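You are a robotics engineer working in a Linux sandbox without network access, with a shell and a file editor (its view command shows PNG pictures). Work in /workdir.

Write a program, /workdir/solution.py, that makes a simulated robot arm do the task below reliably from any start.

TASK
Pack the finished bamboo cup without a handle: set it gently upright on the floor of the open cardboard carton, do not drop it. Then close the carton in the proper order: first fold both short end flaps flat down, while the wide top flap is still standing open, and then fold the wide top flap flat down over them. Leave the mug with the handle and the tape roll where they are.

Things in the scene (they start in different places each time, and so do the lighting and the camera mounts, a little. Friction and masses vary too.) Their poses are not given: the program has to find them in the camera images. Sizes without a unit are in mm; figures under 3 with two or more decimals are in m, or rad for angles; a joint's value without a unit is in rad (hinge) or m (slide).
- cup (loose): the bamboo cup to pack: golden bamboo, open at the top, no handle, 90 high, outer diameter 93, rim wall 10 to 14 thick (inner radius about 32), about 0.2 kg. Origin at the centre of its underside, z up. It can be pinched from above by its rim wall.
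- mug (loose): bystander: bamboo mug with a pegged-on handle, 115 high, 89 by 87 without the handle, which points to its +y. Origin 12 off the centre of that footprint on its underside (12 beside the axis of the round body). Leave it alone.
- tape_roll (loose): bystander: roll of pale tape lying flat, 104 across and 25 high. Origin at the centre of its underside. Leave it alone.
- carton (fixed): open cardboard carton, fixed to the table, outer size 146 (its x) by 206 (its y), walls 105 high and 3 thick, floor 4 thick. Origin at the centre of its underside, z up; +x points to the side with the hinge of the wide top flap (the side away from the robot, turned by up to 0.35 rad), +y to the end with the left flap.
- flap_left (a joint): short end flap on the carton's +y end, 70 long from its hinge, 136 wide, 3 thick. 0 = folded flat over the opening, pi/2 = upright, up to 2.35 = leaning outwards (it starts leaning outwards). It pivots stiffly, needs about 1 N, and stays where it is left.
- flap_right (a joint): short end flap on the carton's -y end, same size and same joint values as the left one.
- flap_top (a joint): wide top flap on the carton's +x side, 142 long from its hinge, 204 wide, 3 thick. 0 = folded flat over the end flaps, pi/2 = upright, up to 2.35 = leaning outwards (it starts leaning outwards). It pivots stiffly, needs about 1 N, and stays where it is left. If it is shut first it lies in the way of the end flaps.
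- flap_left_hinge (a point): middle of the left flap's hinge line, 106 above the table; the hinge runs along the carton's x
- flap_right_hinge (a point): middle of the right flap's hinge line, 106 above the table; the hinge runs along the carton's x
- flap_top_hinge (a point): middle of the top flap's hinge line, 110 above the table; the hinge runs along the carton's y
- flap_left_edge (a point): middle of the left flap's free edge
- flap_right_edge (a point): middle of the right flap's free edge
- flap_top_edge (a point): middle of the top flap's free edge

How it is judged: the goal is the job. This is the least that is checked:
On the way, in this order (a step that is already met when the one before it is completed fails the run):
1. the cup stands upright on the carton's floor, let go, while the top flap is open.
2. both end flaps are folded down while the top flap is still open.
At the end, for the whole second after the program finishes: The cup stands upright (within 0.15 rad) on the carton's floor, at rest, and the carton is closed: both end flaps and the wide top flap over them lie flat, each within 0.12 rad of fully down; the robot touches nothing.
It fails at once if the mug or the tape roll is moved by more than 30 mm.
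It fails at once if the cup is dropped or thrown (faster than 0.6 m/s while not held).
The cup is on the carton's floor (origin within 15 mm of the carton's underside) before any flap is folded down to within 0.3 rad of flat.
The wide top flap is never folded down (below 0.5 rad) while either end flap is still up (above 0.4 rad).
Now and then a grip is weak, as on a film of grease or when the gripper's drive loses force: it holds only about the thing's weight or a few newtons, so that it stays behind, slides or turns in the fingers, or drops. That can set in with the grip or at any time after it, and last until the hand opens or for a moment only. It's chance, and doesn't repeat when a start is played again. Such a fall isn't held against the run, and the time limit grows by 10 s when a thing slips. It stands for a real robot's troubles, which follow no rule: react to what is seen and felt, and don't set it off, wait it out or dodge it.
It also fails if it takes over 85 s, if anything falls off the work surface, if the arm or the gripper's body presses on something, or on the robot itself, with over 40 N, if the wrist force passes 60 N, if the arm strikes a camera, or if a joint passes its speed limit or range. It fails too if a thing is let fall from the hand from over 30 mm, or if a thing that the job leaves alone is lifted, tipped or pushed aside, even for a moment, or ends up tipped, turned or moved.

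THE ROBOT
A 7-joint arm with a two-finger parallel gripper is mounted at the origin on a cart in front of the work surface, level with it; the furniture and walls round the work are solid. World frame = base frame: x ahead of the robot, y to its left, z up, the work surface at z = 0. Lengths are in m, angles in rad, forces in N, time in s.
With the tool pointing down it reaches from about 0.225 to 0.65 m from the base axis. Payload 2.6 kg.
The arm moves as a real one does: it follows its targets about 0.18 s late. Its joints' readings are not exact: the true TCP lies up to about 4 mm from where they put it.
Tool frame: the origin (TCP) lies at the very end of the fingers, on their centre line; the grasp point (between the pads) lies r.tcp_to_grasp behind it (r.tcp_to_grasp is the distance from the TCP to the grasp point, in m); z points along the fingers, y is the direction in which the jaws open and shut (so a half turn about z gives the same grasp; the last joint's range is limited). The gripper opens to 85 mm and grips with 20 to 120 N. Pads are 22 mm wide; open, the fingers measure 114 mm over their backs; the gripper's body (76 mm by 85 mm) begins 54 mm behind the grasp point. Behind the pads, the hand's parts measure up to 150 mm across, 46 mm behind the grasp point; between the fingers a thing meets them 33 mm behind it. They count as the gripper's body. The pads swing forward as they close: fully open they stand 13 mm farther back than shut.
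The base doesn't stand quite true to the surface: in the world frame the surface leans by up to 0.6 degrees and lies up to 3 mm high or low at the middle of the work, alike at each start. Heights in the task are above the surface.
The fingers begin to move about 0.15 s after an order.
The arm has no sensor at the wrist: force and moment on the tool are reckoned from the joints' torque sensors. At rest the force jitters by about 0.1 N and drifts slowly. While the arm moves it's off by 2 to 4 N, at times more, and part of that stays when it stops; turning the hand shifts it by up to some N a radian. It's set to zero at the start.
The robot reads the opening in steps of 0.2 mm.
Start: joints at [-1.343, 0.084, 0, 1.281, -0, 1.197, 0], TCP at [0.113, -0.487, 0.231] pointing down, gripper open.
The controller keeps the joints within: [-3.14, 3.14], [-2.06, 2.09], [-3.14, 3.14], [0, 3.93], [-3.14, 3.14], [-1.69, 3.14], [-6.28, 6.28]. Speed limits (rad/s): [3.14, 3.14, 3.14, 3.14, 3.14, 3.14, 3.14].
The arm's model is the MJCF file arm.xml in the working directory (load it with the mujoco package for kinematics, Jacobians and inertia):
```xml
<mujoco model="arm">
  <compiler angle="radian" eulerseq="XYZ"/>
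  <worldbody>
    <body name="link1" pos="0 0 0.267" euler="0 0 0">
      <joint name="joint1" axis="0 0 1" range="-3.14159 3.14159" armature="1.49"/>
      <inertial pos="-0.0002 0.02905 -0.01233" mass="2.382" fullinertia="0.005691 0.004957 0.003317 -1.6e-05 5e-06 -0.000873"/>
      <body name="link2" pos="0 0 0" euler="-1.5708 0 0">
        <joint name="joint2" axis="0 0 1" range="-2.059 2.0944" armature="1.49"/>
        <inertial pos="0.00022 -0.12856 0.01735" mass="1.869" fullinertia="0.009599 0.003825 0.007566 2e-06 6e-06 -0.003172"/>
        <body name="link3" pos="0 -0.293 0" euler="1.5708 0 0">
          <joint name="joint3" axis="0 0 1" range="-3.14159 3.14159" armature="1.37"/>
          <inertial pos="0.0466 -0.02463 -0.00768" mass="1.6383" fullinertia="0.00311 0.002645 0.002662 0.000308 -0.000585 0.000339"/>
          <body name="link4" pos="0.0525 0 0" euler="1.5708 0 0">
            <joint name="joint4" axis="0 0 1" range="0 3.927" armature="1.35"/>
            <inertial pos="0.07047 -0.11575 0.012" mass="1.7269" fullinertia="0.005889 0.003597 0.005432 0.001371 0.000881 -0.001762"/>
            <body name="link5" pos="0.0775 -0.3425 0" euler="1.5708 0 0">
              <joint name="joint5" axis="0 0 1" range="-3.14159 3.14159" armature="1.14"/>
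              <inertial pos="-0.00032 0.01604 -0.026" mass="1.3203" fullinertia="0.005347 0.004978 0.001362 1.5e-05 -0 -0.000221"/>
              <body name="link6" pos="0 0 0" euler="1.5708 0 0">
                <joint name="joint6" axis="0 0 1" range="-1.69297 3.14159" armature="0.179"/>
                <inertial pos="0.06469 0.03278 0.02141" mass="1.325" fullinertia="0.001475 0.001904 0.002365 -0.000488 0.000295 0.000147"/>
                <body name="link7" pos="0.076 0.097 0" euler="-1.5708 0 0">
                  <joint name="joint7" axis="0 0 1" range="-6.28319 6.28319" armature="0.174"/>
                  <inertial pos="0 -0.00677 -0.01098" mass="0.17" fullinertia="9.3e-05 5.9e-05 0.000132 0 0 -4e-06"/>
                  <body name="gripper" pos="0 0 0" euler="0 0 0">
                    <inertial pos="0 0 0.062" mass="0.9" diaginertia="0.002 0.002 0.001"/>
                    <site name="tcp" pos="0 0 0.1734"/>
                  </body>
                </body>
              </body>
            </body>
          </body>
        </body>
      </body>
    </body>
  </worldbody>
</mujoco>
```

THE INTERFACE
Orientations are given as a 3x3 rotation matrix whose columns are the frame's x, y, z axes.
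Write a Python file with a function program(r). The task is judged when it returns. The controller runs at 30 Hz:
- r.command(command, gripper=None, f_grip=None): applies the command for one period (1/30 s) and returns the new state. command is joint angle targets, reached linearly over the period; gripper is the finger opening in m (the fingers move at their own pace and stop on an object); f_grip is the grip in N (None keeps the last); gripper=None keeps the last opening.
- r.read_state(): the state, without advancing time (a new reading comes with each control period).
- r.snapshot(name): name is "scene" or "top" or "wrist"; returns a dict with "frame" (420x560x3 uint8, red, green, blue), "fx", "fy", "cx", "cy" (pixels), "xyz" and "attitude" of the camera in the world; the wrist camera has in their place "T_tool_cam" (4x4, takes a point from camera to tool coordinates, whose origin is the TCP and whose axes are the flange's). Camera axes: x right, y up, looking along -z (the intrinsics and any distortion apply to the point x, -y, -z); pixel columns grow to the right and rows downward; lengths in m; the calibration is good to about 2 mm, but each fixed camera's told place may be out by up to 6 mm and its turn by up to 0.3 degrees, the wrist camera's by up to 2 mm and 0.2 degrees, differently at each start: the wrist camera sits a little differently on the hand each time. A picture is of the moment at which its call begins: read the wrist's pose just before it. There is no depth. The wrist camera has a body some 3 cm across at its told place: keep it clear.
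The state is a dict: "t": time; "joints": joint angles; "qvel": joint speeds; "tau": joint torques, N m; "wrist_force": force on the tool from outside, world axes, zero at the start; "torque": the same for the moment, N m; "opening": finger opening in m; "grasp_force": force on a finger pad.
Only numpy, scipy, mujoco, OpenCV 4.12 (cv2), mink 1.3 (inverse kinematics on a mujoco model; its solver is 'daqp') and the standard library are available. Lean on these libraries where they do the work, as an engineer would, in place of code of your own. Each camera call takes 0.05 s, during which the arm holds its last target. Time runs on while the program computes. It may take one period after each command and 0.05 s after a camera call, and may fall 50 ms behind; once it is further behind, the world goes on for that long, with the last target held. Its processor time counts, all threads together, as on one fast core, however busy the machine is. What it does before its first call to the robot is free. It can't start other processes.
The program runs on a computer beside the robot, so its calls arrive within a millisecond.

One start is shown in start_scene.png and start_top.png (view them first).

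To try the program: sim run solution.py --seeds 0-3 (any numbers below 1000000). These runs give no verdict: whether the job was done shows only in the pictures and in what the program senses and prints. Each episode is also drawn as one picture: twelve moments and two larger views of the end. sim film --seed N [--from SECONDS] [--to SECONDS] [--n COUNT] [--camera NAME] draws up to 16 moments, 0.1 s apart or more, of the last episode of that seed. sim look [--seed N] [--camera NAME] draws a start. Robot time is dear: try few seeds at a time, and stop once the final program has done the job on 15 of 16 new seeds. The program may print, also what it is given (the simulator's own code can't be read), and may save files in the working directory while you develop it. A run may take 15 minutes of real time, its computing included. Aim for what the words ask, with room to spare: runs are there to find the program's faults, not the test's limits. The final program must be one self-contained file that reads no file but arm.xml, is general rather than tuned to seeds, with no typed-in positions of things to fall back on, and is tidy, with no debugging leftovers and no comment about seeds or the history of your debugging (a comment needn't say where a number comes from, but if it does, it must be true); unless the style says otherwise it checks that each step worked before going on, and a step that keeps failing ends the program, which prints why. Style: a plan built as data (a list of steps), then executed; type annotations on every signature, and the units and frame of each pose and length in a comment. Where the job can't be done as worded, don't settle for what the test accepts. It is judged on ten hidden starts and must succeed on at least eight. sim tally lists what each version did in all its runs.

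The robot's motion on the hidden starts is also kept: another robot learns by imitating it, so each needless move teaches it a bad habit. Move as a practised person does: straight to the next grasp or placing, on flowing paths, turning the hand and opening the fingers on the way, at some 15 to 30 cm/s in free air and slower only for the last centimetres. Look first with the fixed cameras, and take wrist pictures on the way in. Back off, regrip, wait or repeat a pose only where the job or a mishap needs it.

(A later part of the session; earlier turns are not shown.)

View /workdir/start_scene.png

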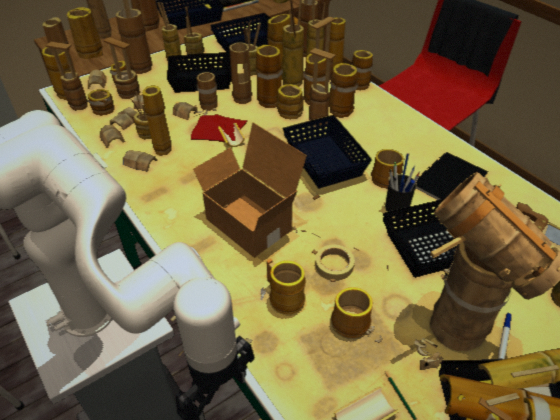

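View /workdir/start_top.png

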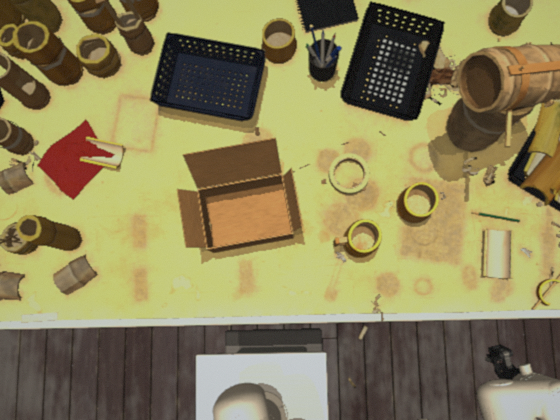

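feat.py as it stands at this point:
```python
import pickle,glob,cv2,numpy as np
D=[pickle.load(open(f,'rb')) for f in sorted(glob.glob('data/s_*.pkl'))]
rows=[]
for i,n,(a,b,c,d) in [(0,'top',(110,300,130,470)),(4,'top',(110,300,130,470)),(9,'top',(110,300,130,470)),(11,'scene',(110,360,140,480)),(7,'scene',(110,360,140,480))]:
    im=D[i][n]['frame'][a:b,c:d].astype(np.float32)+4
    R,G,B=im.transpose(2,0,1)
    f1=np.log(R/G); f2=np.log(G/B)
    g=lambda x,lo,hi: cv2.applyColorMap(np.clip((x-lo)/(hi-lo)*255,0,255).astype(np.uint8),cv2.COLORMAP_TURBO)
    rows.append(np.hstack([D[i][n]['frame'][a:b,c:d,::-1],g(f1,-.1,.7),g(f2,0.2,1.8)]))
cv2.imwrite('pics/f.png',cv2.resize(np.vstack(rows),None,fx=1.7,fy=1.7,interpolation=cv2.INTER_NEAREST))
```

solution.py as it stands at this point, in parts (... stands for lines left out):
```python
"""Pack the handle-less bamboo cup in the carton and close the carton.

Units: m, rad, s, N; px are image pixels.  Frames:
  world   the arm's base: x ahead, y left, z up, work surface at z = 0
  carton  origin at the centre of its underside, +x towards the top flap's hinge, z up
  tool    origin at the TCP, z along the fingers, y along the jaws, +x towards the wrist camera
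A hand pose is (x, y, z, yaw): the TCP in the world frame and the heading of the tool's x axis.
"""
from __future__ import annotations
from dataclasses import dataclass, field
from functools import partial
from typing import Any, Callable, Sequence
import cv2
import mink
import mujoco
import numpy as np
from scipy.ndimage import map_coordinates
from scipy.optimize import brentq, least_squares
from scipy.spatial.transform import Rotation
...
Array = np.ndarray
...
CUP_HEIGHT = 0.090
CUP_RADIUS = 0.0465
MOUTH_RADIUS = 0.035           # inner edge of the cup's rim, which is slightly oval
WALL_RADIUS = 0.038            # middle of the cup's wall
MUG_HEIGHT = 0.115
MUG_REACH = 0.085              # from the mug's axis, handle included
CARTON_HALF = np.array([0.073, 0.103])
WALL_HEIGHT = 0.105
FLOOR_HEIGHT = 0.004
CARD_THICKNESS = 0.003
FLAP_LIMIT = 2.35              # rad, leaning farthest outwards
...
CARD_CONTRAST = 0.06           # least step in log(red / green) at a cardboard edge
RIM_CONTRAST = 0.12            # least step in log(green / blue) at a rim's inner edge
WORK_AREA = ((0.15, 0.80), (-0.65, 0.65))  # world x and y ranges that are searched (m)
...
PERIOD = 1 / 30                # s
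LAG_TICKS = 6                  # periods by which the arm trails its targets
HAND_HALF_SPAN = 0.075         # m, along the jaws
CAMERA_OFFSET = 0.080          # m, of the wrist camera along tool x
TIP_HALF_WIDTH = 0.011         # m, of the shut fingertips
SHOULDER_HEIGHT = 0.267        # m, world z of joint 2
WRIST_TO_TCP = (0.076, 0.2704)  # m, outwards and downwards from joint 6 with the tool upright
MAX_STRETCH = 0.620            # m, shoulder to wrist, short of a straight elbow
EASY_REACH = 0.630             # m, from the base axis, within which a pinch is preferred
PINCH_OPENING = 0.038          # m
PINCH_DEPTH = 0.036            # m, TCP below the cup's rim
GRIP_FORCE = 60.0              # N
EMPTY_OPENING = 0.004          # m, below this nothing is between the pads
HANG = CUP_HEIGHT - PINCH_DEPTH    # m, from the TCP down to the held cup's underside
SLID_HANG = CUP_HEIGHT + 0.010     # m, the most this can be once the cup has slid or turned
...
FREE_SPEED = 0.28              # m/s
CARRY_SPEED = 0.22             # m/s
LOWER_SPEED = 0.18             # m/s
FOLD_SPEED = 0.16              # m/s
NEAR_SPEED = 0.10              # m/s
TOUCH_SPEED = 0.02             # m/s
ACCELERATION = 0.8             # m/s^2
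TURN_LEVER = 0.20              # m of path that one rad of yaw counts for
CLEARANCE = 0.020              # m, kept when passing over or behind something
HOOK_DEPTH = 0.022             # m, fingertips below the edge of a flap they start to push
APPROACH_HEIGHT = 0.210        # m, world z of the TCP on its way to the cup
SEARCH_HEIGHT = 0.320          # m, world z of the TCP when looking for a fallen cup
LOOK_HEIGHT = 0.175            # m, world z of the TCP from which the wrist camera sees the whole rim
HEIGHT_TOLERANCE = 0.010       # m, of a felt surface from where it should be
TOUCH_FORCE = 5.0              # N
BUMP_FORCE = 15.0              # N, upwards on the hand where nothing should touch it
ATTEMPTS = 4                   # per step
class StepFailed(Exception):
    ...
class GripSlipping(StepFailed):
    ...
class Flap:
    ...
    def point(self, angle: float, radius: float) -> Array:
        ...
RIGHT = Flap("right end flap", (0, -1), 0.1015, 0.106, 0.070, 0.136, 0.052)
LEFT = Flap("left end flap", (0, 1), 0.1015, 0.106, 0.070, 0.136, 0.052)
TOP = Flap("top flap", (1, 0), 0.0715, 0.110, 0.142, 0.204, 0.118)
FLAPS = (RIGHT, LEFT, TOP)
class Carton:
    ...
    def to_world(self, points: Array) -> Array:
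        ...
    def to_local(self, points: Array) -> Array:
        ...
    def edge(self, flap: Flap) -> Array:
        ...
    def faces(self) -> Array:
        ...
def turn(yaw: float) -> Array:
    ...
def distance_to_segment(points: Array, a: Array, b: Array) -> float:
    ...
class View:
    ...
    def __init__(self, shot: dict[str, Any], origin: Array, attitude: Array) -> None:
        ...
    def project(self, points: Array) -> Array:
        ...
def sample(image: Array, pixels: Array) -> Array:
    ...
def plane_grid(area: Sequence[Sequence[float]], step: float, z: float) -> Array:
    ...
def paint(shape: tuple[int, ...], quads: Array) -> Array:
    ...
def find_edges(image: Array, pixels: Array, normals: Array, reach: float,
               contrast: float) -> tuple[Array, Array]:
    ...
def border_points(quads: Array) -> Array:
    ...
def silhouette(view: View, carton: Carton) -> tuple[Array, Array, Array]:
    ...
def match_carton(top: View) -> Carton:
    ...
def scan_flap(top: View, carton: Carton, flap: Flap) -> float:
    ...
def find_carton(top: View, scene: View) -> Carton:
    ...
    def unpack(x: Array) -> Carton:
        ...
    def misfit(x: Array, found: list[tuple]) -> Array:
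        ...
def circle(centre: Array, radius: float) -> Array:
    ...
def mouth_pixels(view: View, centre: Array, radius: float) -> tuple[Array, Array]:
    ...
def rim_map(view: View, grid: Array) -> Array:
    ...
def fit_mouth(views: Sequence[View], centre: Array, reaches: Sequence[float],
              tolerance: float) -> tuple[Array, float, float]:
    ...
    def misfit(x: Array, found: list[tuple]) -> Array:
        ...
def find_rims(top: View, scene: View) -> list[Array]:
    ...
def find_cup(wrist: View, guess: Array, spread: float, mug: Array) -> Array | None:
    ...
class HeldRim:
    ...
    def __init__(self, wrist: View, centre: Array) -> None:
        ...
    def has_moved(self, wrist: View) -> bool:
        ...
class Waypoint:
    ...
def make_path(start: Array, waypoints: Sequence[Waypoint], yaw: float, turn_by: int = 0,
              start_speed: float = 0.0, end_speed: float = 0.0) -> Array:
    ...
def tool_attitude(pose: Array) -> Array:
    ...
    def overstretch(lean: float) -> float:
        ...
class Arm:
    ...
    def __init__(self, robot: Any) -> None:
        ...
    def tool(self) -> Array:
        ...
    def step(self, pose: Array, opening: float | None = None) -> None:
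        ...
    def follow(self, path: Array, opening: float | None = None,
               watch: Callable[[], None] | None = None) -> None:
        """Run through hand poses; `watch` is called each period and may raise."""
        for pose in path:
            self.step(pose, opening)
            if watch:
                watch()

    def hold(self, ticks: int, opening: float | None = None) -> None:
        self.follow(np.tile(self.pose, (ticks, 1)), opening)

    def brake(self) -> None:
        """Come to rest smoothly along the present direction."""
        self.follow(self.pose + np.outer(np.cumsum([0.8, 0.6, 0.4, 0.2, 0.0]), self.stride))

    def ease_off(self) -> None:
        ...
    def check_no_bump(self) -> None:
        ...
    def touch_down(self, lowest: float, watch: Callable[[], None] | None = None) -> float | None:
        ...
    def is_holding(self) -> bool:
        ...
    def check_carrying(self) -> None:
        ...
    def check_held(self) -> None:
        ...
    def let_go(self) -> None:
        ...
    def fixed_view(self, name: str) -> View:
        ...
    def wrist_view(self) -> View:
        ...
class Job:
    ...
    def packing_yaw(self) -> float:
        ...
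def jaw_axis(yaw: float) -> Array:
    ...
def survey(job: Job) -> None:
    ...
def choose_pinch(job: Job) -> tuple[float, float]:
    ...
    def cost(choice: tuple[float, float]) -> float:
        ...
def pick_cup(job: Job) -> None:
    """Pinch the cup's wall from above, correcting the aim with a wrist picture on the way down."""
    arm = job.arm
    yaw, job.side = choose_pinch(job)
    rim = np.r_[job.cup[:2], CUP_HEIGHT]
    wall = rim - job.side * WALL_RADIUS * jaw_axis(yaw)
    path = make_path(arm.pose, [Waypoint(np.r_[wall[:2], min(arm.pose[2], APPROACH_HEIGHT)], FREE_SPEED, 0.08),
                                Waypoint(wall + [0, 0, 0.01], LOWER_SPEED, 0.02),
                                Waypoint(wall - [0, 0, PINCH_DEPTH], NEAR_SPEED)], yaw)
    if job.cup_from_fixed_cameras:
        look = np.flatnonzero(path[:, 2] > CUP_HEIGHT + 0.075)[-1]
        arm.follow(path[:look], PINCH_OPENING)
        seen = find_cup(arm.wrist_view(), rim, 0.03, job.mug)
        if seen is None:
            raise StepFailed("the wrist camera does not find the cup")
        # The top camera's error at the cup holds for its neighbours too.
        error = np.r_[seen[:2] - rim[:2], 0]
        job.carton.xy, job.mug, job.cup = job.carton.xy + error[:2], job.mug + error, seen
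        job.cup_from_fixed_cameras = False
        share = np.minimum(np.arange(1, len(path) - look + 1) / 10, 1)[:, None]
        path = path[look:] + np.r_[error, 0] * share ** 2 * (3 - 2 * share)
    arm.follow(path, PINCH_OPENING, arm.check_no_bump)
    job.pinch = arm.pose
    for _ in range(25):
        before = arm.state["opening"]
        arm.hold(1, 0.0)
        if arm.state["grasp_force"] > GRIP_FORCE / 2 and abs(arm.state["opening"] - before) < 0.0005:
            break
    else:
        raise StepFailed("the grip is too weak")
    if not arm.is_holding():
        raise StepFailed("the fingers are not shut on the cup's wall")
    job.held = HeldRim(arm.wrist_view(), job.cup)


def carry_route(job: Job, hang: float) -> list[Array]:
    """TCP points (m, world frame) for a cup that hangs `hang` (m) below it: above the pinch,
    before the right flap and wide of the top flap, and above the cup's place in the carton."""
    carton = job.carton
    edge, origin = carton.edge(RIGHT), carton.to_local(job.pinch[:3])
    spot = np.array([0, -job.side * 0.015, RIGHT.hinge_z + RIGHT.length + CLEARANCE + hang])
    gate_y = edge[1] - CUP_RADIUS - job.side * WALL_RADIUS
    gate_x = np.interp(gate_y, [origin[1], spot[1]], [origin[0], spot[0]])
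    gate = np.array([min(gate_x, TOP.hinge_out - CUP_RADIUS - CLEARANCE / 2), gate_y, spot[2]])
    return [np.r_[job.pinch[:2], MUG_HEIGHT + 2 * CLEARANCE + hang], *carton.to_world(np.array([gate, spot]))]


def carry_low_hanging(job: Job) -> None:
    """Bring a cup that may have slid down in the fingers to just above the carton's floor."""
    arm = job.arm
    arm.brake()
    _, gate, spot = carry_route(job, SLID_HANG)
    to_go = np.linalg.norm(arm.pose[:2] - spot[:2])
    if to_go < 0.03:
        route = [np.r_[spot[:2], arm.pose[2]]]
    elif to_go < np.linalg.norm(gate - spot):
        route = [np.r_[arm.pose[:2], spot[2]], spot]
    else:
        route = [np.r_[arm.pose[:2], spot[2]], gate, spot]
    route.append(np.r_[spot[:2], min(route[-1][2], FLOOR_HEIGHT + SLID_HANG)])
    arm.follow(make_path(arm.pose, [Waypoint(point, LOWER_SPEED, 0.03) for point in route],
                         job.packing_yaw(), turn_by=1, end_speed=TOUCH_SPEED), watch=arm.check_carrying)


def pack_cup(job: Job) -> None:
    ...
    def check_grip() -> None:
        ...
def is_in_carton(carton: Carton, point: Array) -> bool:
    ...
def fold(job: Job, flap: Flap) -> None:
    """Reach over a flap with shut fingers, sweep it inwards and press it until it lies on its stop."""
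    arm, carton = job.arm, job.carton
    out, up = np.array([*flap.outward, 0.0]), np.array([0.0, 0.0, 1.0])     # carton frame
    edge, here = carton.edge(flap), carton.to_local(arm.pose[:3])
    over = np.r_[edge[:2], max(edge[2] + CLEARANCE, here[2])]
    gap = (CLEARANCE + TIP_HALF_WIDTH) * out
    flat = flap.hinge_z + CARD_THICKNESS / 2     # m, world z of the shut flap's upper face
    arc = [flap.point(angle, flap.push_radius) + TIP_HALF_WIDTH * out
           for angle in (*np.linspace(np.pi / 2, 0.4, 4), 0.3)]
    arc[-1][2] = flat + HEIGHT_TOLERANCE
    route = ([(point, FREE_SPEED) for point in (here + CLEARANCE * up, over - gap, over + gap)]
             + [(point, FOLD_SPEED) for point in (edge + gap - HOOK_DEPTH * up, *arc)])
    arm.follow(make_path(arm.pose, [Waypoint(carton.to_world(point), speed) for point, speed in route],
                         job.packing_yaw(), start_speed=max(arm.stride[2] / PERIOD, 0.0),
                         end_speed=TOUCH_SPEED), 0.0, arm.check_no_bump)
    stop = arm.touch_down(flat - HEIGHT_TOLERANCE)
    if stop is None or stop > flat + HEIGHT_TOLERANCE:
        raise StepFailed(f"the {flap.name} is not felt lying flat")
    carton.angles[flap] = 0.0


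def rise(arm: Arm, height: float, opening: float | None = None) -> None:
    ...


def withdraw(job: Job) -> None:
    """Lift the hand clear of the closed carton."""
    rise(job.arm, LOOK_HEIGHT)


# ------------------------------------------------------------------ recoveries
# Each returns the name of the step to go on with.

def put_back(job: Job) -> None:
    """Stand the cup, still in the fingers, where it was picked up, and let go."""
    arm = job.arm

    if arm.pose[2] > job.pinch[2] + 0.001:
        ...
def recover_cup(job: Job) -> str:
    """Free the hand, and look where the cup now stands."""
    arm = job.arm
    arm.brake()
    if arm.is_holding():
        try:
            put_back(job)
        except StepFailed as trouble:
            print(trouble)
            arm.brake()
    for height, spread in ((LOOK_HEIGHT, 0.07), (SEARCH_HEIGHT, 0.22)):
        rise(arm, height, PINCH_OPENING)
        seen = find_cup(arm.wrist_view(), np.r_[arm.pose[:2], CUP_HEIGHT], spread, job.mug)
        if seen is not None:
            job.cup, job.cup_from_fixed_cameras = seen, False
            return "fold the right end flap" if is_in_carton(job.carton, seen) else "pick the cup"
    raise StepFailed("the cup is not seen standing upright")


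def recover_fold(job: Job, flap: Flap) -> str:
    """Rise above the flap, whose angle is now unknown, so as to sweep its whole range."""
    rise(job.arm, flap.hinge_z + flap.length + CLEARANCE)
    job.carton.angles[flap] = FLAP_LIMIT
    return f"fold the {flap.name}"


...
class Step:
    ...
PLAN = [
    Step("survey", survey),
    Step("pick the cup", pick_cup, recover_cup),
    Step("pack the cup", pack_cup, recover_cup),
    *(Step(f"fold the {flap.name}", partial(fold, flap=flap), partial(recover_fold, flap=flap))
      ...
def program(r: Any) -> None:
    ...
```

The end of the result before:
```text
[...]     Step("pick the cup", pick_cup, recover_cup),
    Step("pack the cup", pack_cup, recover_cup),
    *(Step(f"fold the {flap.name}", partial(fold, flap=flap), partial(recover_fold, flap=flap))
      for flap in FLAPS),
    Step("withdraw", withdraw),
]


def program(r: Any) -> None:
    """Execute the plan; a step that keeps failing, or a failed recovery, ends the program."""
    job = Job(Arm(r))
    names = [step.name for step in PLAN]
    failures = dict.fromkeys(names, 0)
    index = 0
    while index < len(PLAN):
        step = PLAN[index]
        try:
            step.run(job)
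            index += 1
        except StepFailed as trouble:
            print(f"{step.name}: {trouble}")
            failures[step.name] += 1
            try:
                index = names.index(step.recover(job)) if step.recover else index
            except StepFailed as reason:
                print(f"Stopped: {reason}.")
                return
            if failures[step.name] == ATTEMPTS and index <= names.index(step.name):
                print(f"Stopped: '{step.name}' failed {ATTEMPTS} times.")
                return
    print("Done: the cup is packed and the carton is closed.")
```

```bash
cd /workdir; cat > edit.py <<'E'
s=open('solution.py').read()
def rep(a,b):
    global s
    assert s.count(a)==1,a
    s=s.replace(a,b)
rep("Units: m, rad, s, N; px are image pixels.  Frames:","Units: m, rad, s, N; px are image pixels.  Lengths written inline are in m.  Frames:")
rep("    arm = job.arm\n\n    if arm.pose[2] > job.pinch","    arm = job.arm\n    if arm.pose[2] > job.pinch")
rep("""    path = make_path(arm.pose, [Waypoint(np.r_[wall[:2], min(arm.pose[2], APPROACH_HEIGHT)], FREE_SPEED, 0.08),
""","""    above = np.r_[wall[:2], min(arm.pose[2], APPROACH_HEIGHT)]
    path = make_path(arm.pose, [Waypoint(above, FREE_SPEED, 0.08),
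""")
rep("    rim = np.r_[job.cup[:2], CUP_HEIGHT]\n","    rim = np.r_[job.cup[:2], CUP_HEIGHT]       # rim, wall and above: m, world frame\n")
rep("path[:, 2] > CUP_HEIGHT + 0.075)","path[:, 2] > LOOK_HEIGHT - CLEARANCE / 2)")
rep("-job.side * 0.015,","-job.side * PACK_OFFSET,")
rep("APPROACH_HEIGHT = 0.210 ","PACK_OFFSET = 0.015            # m, of the TCP along carton y: hand and cup share the carton's length\nAPPROACH_HEIGHT = 0.210 ")
rep("    edge, origin = carton.edge(RIGHT), carton.to_local(job.pinch[:3])\n","    edge, origin = carton.edge(RIGHT), carton.to_local(job.pinch[:3])    # these, spot, gate: carton frame\n")
rep("# these, spot, gate: carton frame","# m, carton frame, like spot and gate")
rep("    to_go = np.linalg.norm(arm.pose[:2] - spot[:2])\n","    to_go = np.linalg.norm(arm.pose[:2] - spot[:2])      # m, horizontally\n")
rep("np.array([0.0, 0.0, 1.0])     # carton frame","np.array([0.0, 0.0, 1.0])     # the route is in m, carton frame")
rep('''    def hold(self, ticks: int, opening: float | None = None) -> None:
''','''    def hold(self, ticks: int, opening: float | None = None) -> None:
        """Keep the pose for a number of periods, with a finger opening (m) if given."""
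''')
rep("    for height, spread in ((LOOK_HEIGHT, 0.07), (SEARCH_HEIGHT, 0.22)):","    for height, spread in ((LOOK_HEIGHT, 0.07), (SEARCH_HEIGHT, 0.22)):      # spread: m, round the hand")
rep("# ------------------------------------------------------------------ recoveries\n# Each returns the name of the step to go on with.\n","# ------------------------------------------------------------------ recoveries\n")
rep('"""Free the hand, and look where the cup now stands."""','"""Free the hand and look where the cup now stands; returns the step to go on with."""')
rep('''"""Rise above the flap, whose angle is now unknown, so as to sweep its whole range."""''','''"""Rise above the flap, whose angle is now unknown; returns its step, to sweep the whole range."""''')
open('solution.py','w').write(s)
E
python edit.py; awk 'length>112{print FNR": "length}' solution.py; sim run solution.py --seeds 2000-2007
```

```text
seed 2000: ran (20.47 s)
  peaks (forces smoothed over 0.04 s; joint_speed as a share of its limit): {'wrist_N': 14.42, 'joint_speed': 0.59}
  printed:
    Done: the cup is packed and the carton is closed.
seed 2001: ran (20.27 s)
  peaks (forces smoothed over 0.04 s; joint_speed as a share of its limit): {'wrist_N': 16.6, 'joint_speed': 0.43}
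  printed:
    Done: the cup is packed and the carton is closed.
seed 2002: ran (20.6 s)
  peaks (forces smoothed over 0.04 s; joint_speed as a share of its limit): {'wrist_N': 13.16, 'joint_speed': 0.6}
  printed:
    Done: the cup is packed and the carton is closed.
seed 2003: ran (20.77 s)
  peaks (forces smoothed over 0.04 s; joint_speed as a share of its limit): {'wrist_N': 14.89, 'joint_speed': 0.5}
  printed:
    Done: the cup is packed and the carton is closed.
seed 2004: ran (25.4 s)
  peaks (forces smoothed over 0.04 s; joint_speed as a share of its limit): {'wrist_N': 15.66, 'joint_speed': 0.57}
  printed:
    pack the cup: the grip on the cup is giving way
    Done: the cup is packed and the carton is closed.
seed 2005: ran (20.33 s)
  peaks (forces smoothed over 0.04 s; joint_speed as a share of its limit): {'wrist_N': 15.49, 'joint_speed': 0.59}
  printed:
    Done: the cup is packed and the carton is closed.
seed 2006: ran (19.87 s)
  peaks (forces smoothed over 0.04 s; joint_speed as a share of its limit): {'wrist_N': 14.2, 'joint_speed': 0.59}
  printed:
    Done: the cup is packed and the carton is closed.
seed 2007: ran (19.82 s, 0.05 s of it while the program computed)
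  peaks (forces smoothed over 0.04 s; joint_speed as a share of its limit): {'wrist_N': 14.54, 'joint_speed': 0.6}
  printed:
    Done: the cup is packed and the carton is closed.
seed 2000 drawn, picture: /workdir/pics/film_65_2000.png
seed 2001 drawn, picture: /workdir/pics/film_65_2001.png
seed 2002 drawn, picture: /workdir/pics/film_65_2002.png
seed 2003 drawn, picture: /workdir/pics/film_65_2003.png
seed 2004 drawn, picture: /workdir/pics/film_65_2004.png
seed 2005 drawn, picture: /workdir/pics/film_65_2005.png
seed 2006 drawn, picture: /workdir/pics/film_65_2006.png
seed 2007 drawn, picture: /workdir/pics/film_65_2007.png
8 run
```

```bash
cd /workdir; sim run solution.py --seeds 2008-2015 | grep -v drawn
cat > ends.py <<'E'
import cv2,glob,numpy as np
T=[]
for s in range(2000,2016):
    im=cv2.imread(glob.glob(f'pics/film_*_{s}.png')[0])
    z=lambda x:cv2.resize(x,(250,200),interpolation=cv2.INTER_CUBIC)
    t=np.hstack([z(im[50:200,80:260]),z(im[500:650,980:1160]),z(im[675:,:600]),z(im[780:1040,740:1120])])
    cv2.putText(t,str(s),(3,16),0,.6,(255,0,255),2);T.append(t)
cv2.imwrite('pics/f.png',np.vstack([np.hstack(T[i:i+2]) for i in range(0,16,2)]))
E
python ends.py; sim tally
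```

View /workdir/pics/f.png

View /workdir/pics/film_65_2004.png

```text
seed 2008: ran (20.33 s)
  peaks (forces smoothed over 0.04 s; joint_speed as a share of its limit): {'wrist_N': 14.02, 'joint_speed': 0.6}
  printed:
    Done: the cup is packed and the carton is closed.
seed 2009: ran (20.93 s)
  peaks (forces smoothed over 0.04 s; joint_speed as a share of its limit): {'wrist_N': 17.89, 'joint_speed': 0.56}
  printed:
    Done: the cup is packed and the carton is closed.
seed 2010: ran (20.7 s)
  peaks (forces smoothed over 0.04 s; joint_speed as a share of its limit): {'wrist_N': 14.59, 'joint_speed': 0.55}
  printed:
    Done: the cup is packed and the carton is closed.
seed 2011: ran (20.77 s)
  peaks (forces smoothed over 0.04 s; joint_speed as a share of its limit): {'wrist_N': 14.59, 'joint_speed': 0.55}
  printed:
    Done: the cup is packed and the carton is closed.
seed 2012: ran (20.82 s, 0.05 s of it while the program computed)
  peaks (forces smoothed over 0.04 s; joint_speed as a share of its limit): {'wrist_N': 16.05, 'joint_speed': 0.55}
  printed:
    Done: the cup is packed and the carton is closed.
seed 2013: ran (20.2 s)
  peaks (forces smoothed over 0.04 s; joint_speed as a share of its limit): {'wrist_N': 16.8, 'joint_speed': 0.47}
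  printed:
    Done: the cup is packed and the carton is closed.
seed 2014: ran (20.7 s)
  peaks (forces smoothed over 0.04 s; joint_speed as a share of its limit): {'wrist_N': 13.91, 'joint_speed': 0.56}
  printed:
    Done: the cup is packed and the carton is closed.
seed 2015: ran (20.1 s)
  peaks (forces smoothed over 0.04 s; joint_speed as a share of its limit): {'wrist_N': 16.38, 'joint_speed': 0.51}
  printed:
    Done: the cup is packed and the carton is closed.
8 run
version 1, grab.py: 12 runs, on seeds 0-11; peak wrist force 0 N, highest fall 0 mm, largest shift of a thing to be left alone 0 mm
version 2, dev.py: 1 runs, on seeds 0; peak wrist force 16 N, highest fall 0 mm, largest shift of a thing to be left alone 0 mm
version 3, dev.py: 4 runs, on seeds 1-4; peak wrist force 17 N, highest fall 0 mm, largest shift of a thing to be left alone 0 mm
version 4, devi.py: 4 runs, on seeds 1-4; peak wrist force 17 N, highest fall 104 mm, largest shift of a thing to be left alone 0 mm
version 5, devi.py: 4 runs, on seeds 1-4; peak wrist force 17 N, highest fall 112 mm, largest shift of a thing to be left alone 0 mm
version 6, dev.py: 4 runs, on seeds 5-8; peak wrist force 15 N, highest fall 0 mm, largest shift of a thing to be left alone 0 mm
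version 7, grab.py: 24 runs, on seeds 100-123; peak wrist force 0 N, highest fall 0 mm, largest shift of a thing to be left alone 0 mm
version 8, devi.py: 3 runs, on seeds 1-3; peak wrist force 18 N, highest fall 0 mm, largest shift of a thing to be left alone 0 mm
version 9, devi.py: 1 runs, on seeds 1; peak wrist force 14 N, highest fall 0 mm, largest shift of a thing to be left alone 0 mm
version 10, solution.py as it stands: 16 runs, on seeds 2000-2015; peak wrist force 18 N, highest fall 0 mm, largest shift of a thing to be left alone 0 mm
```

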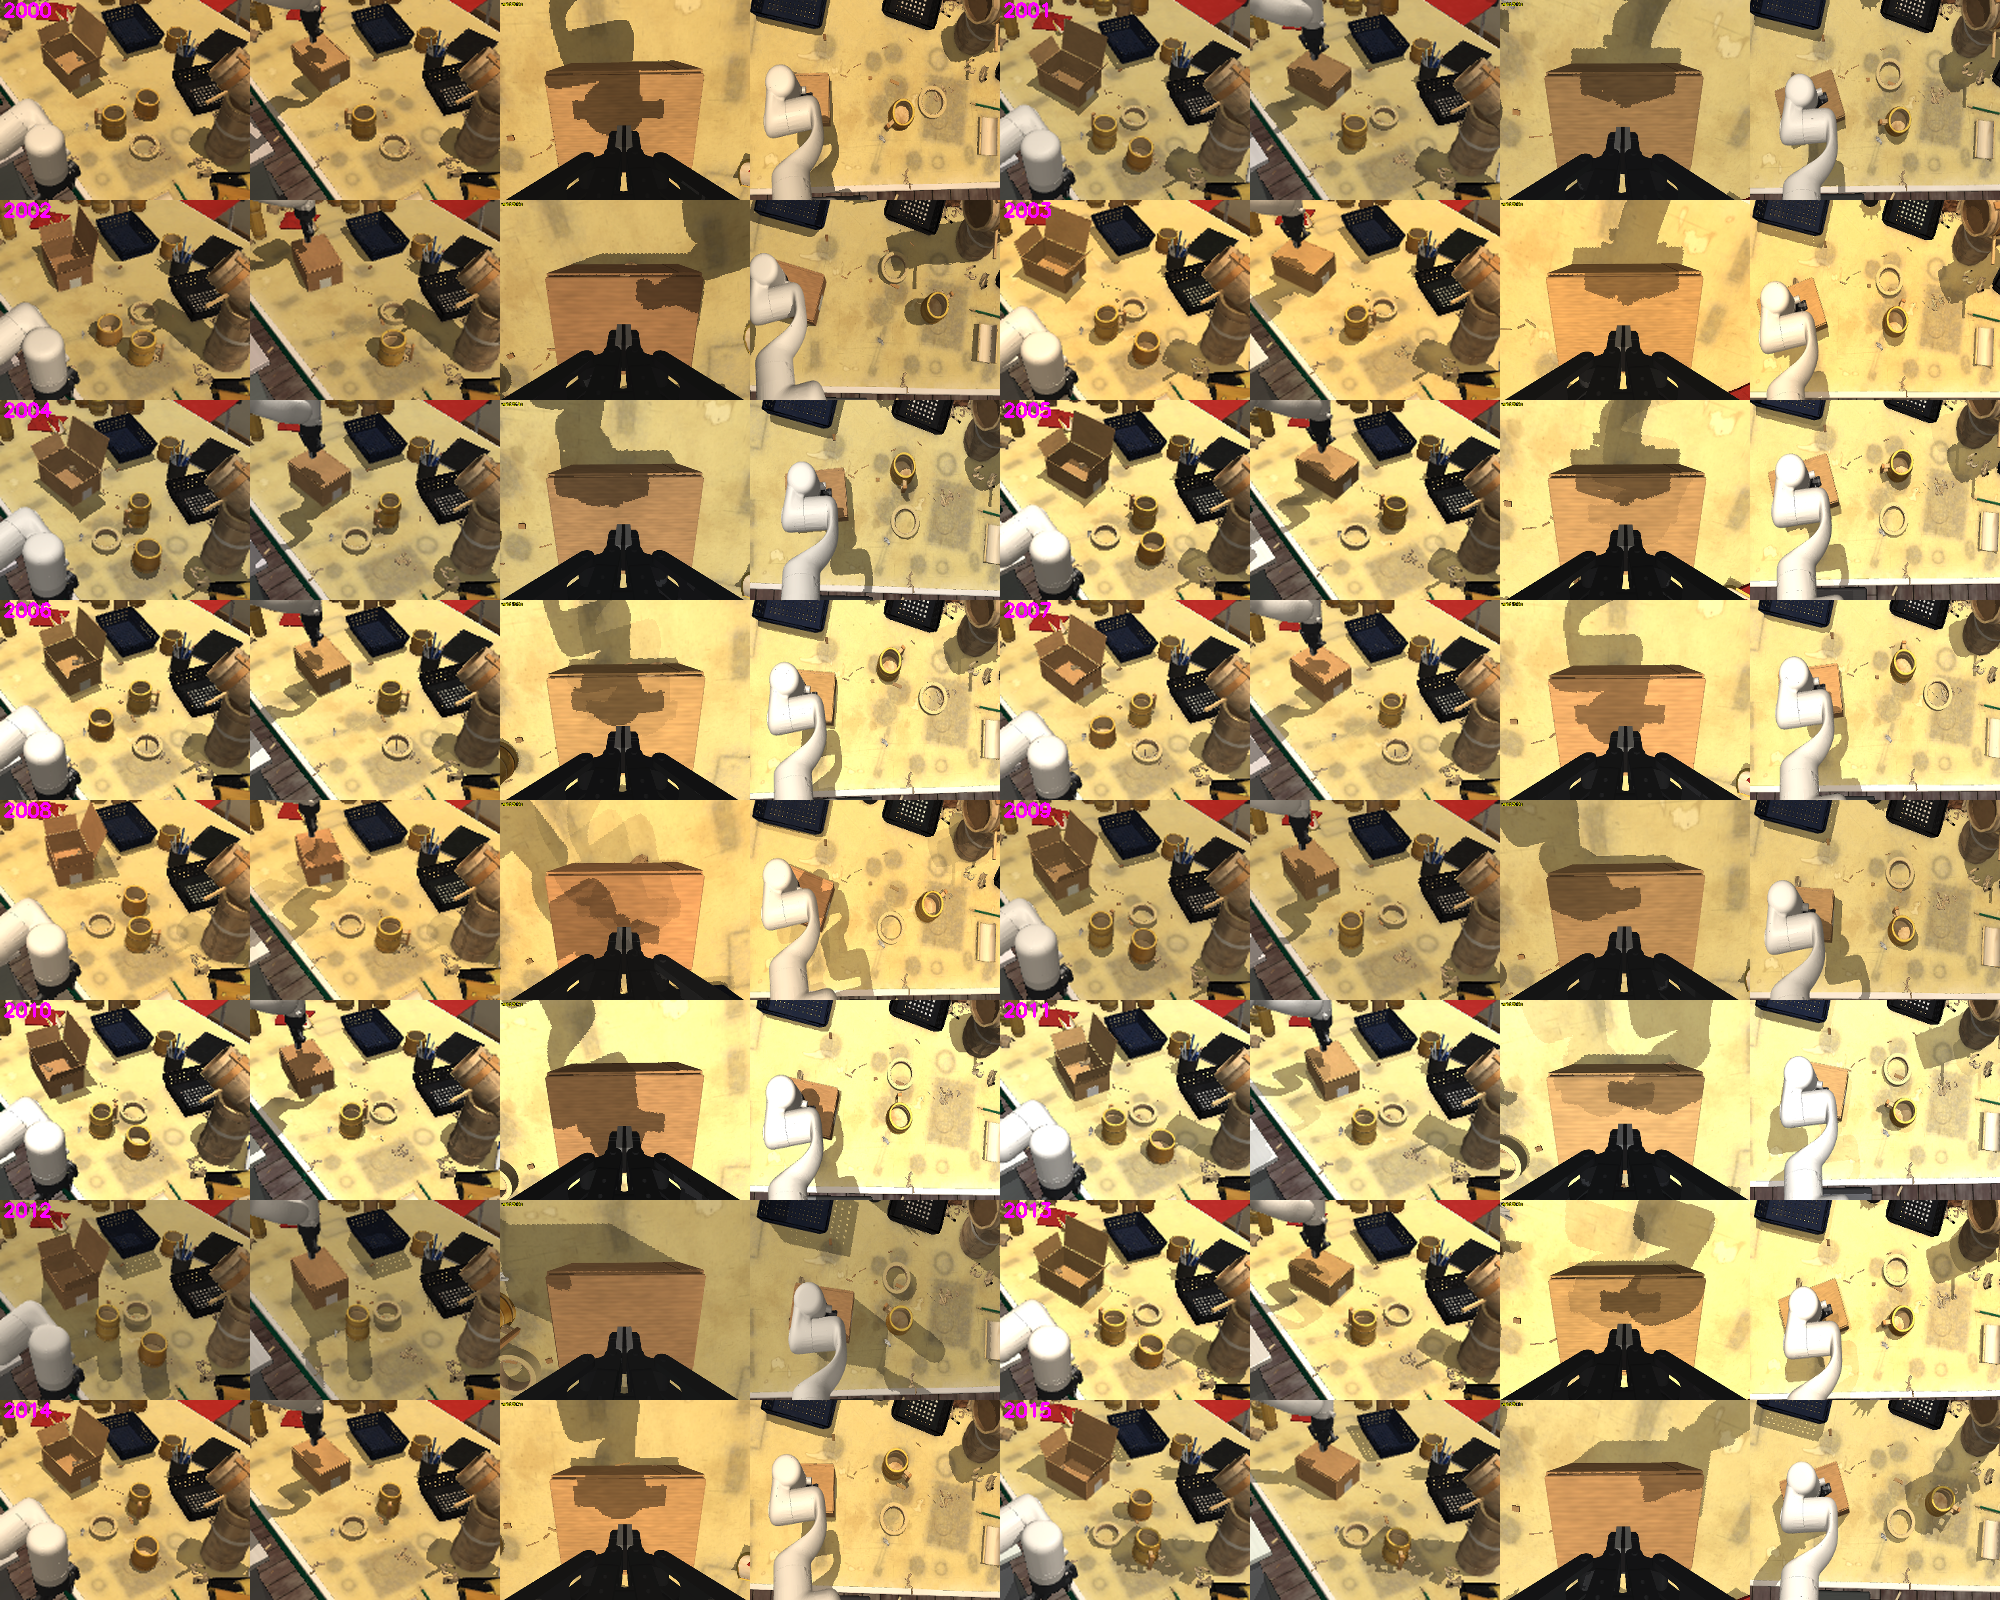

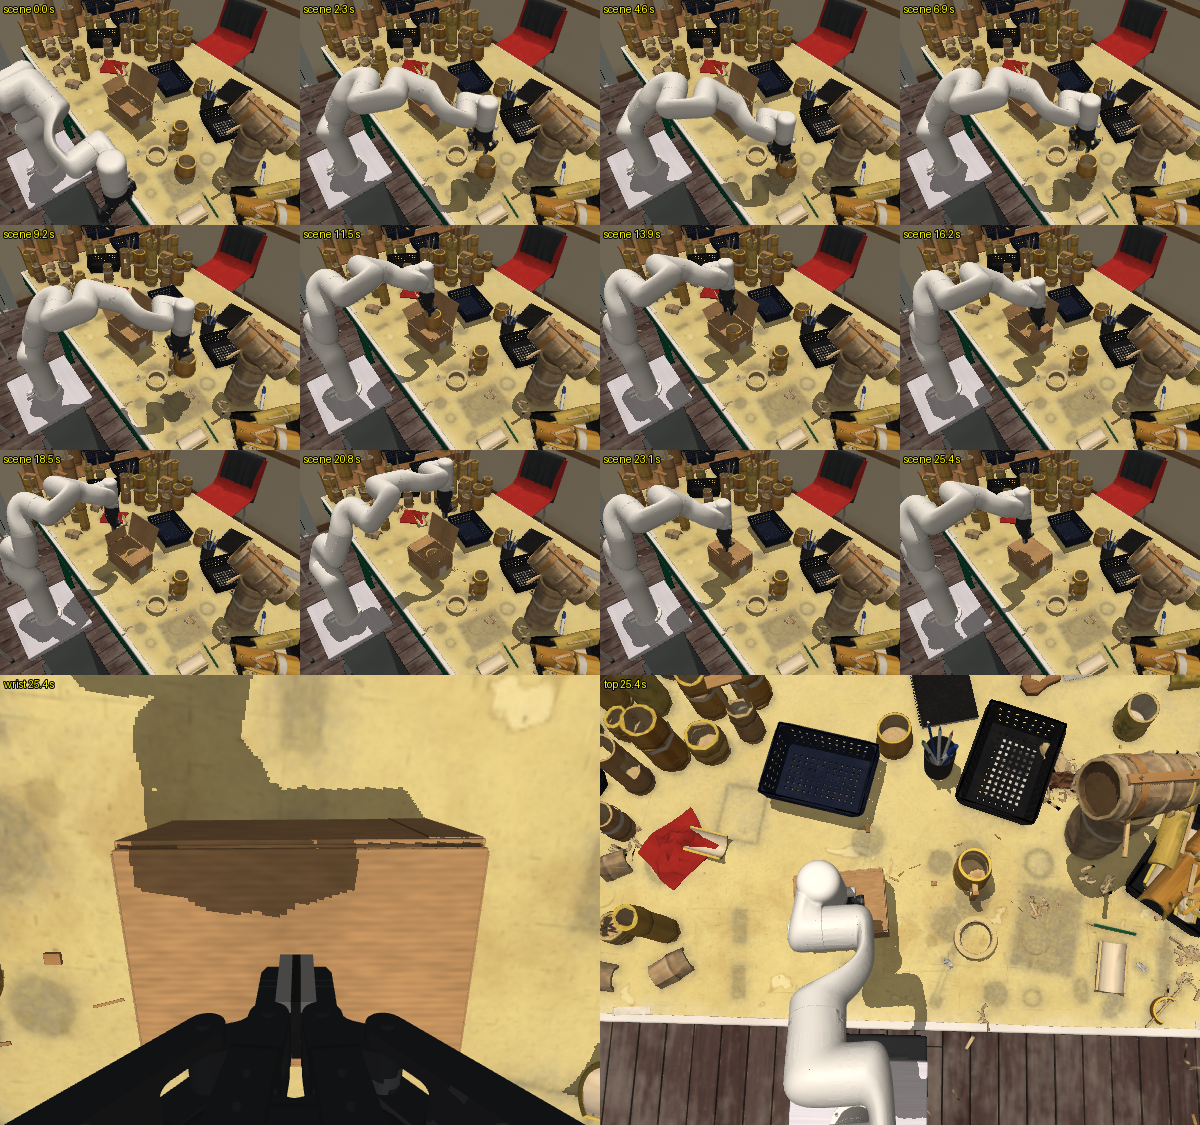

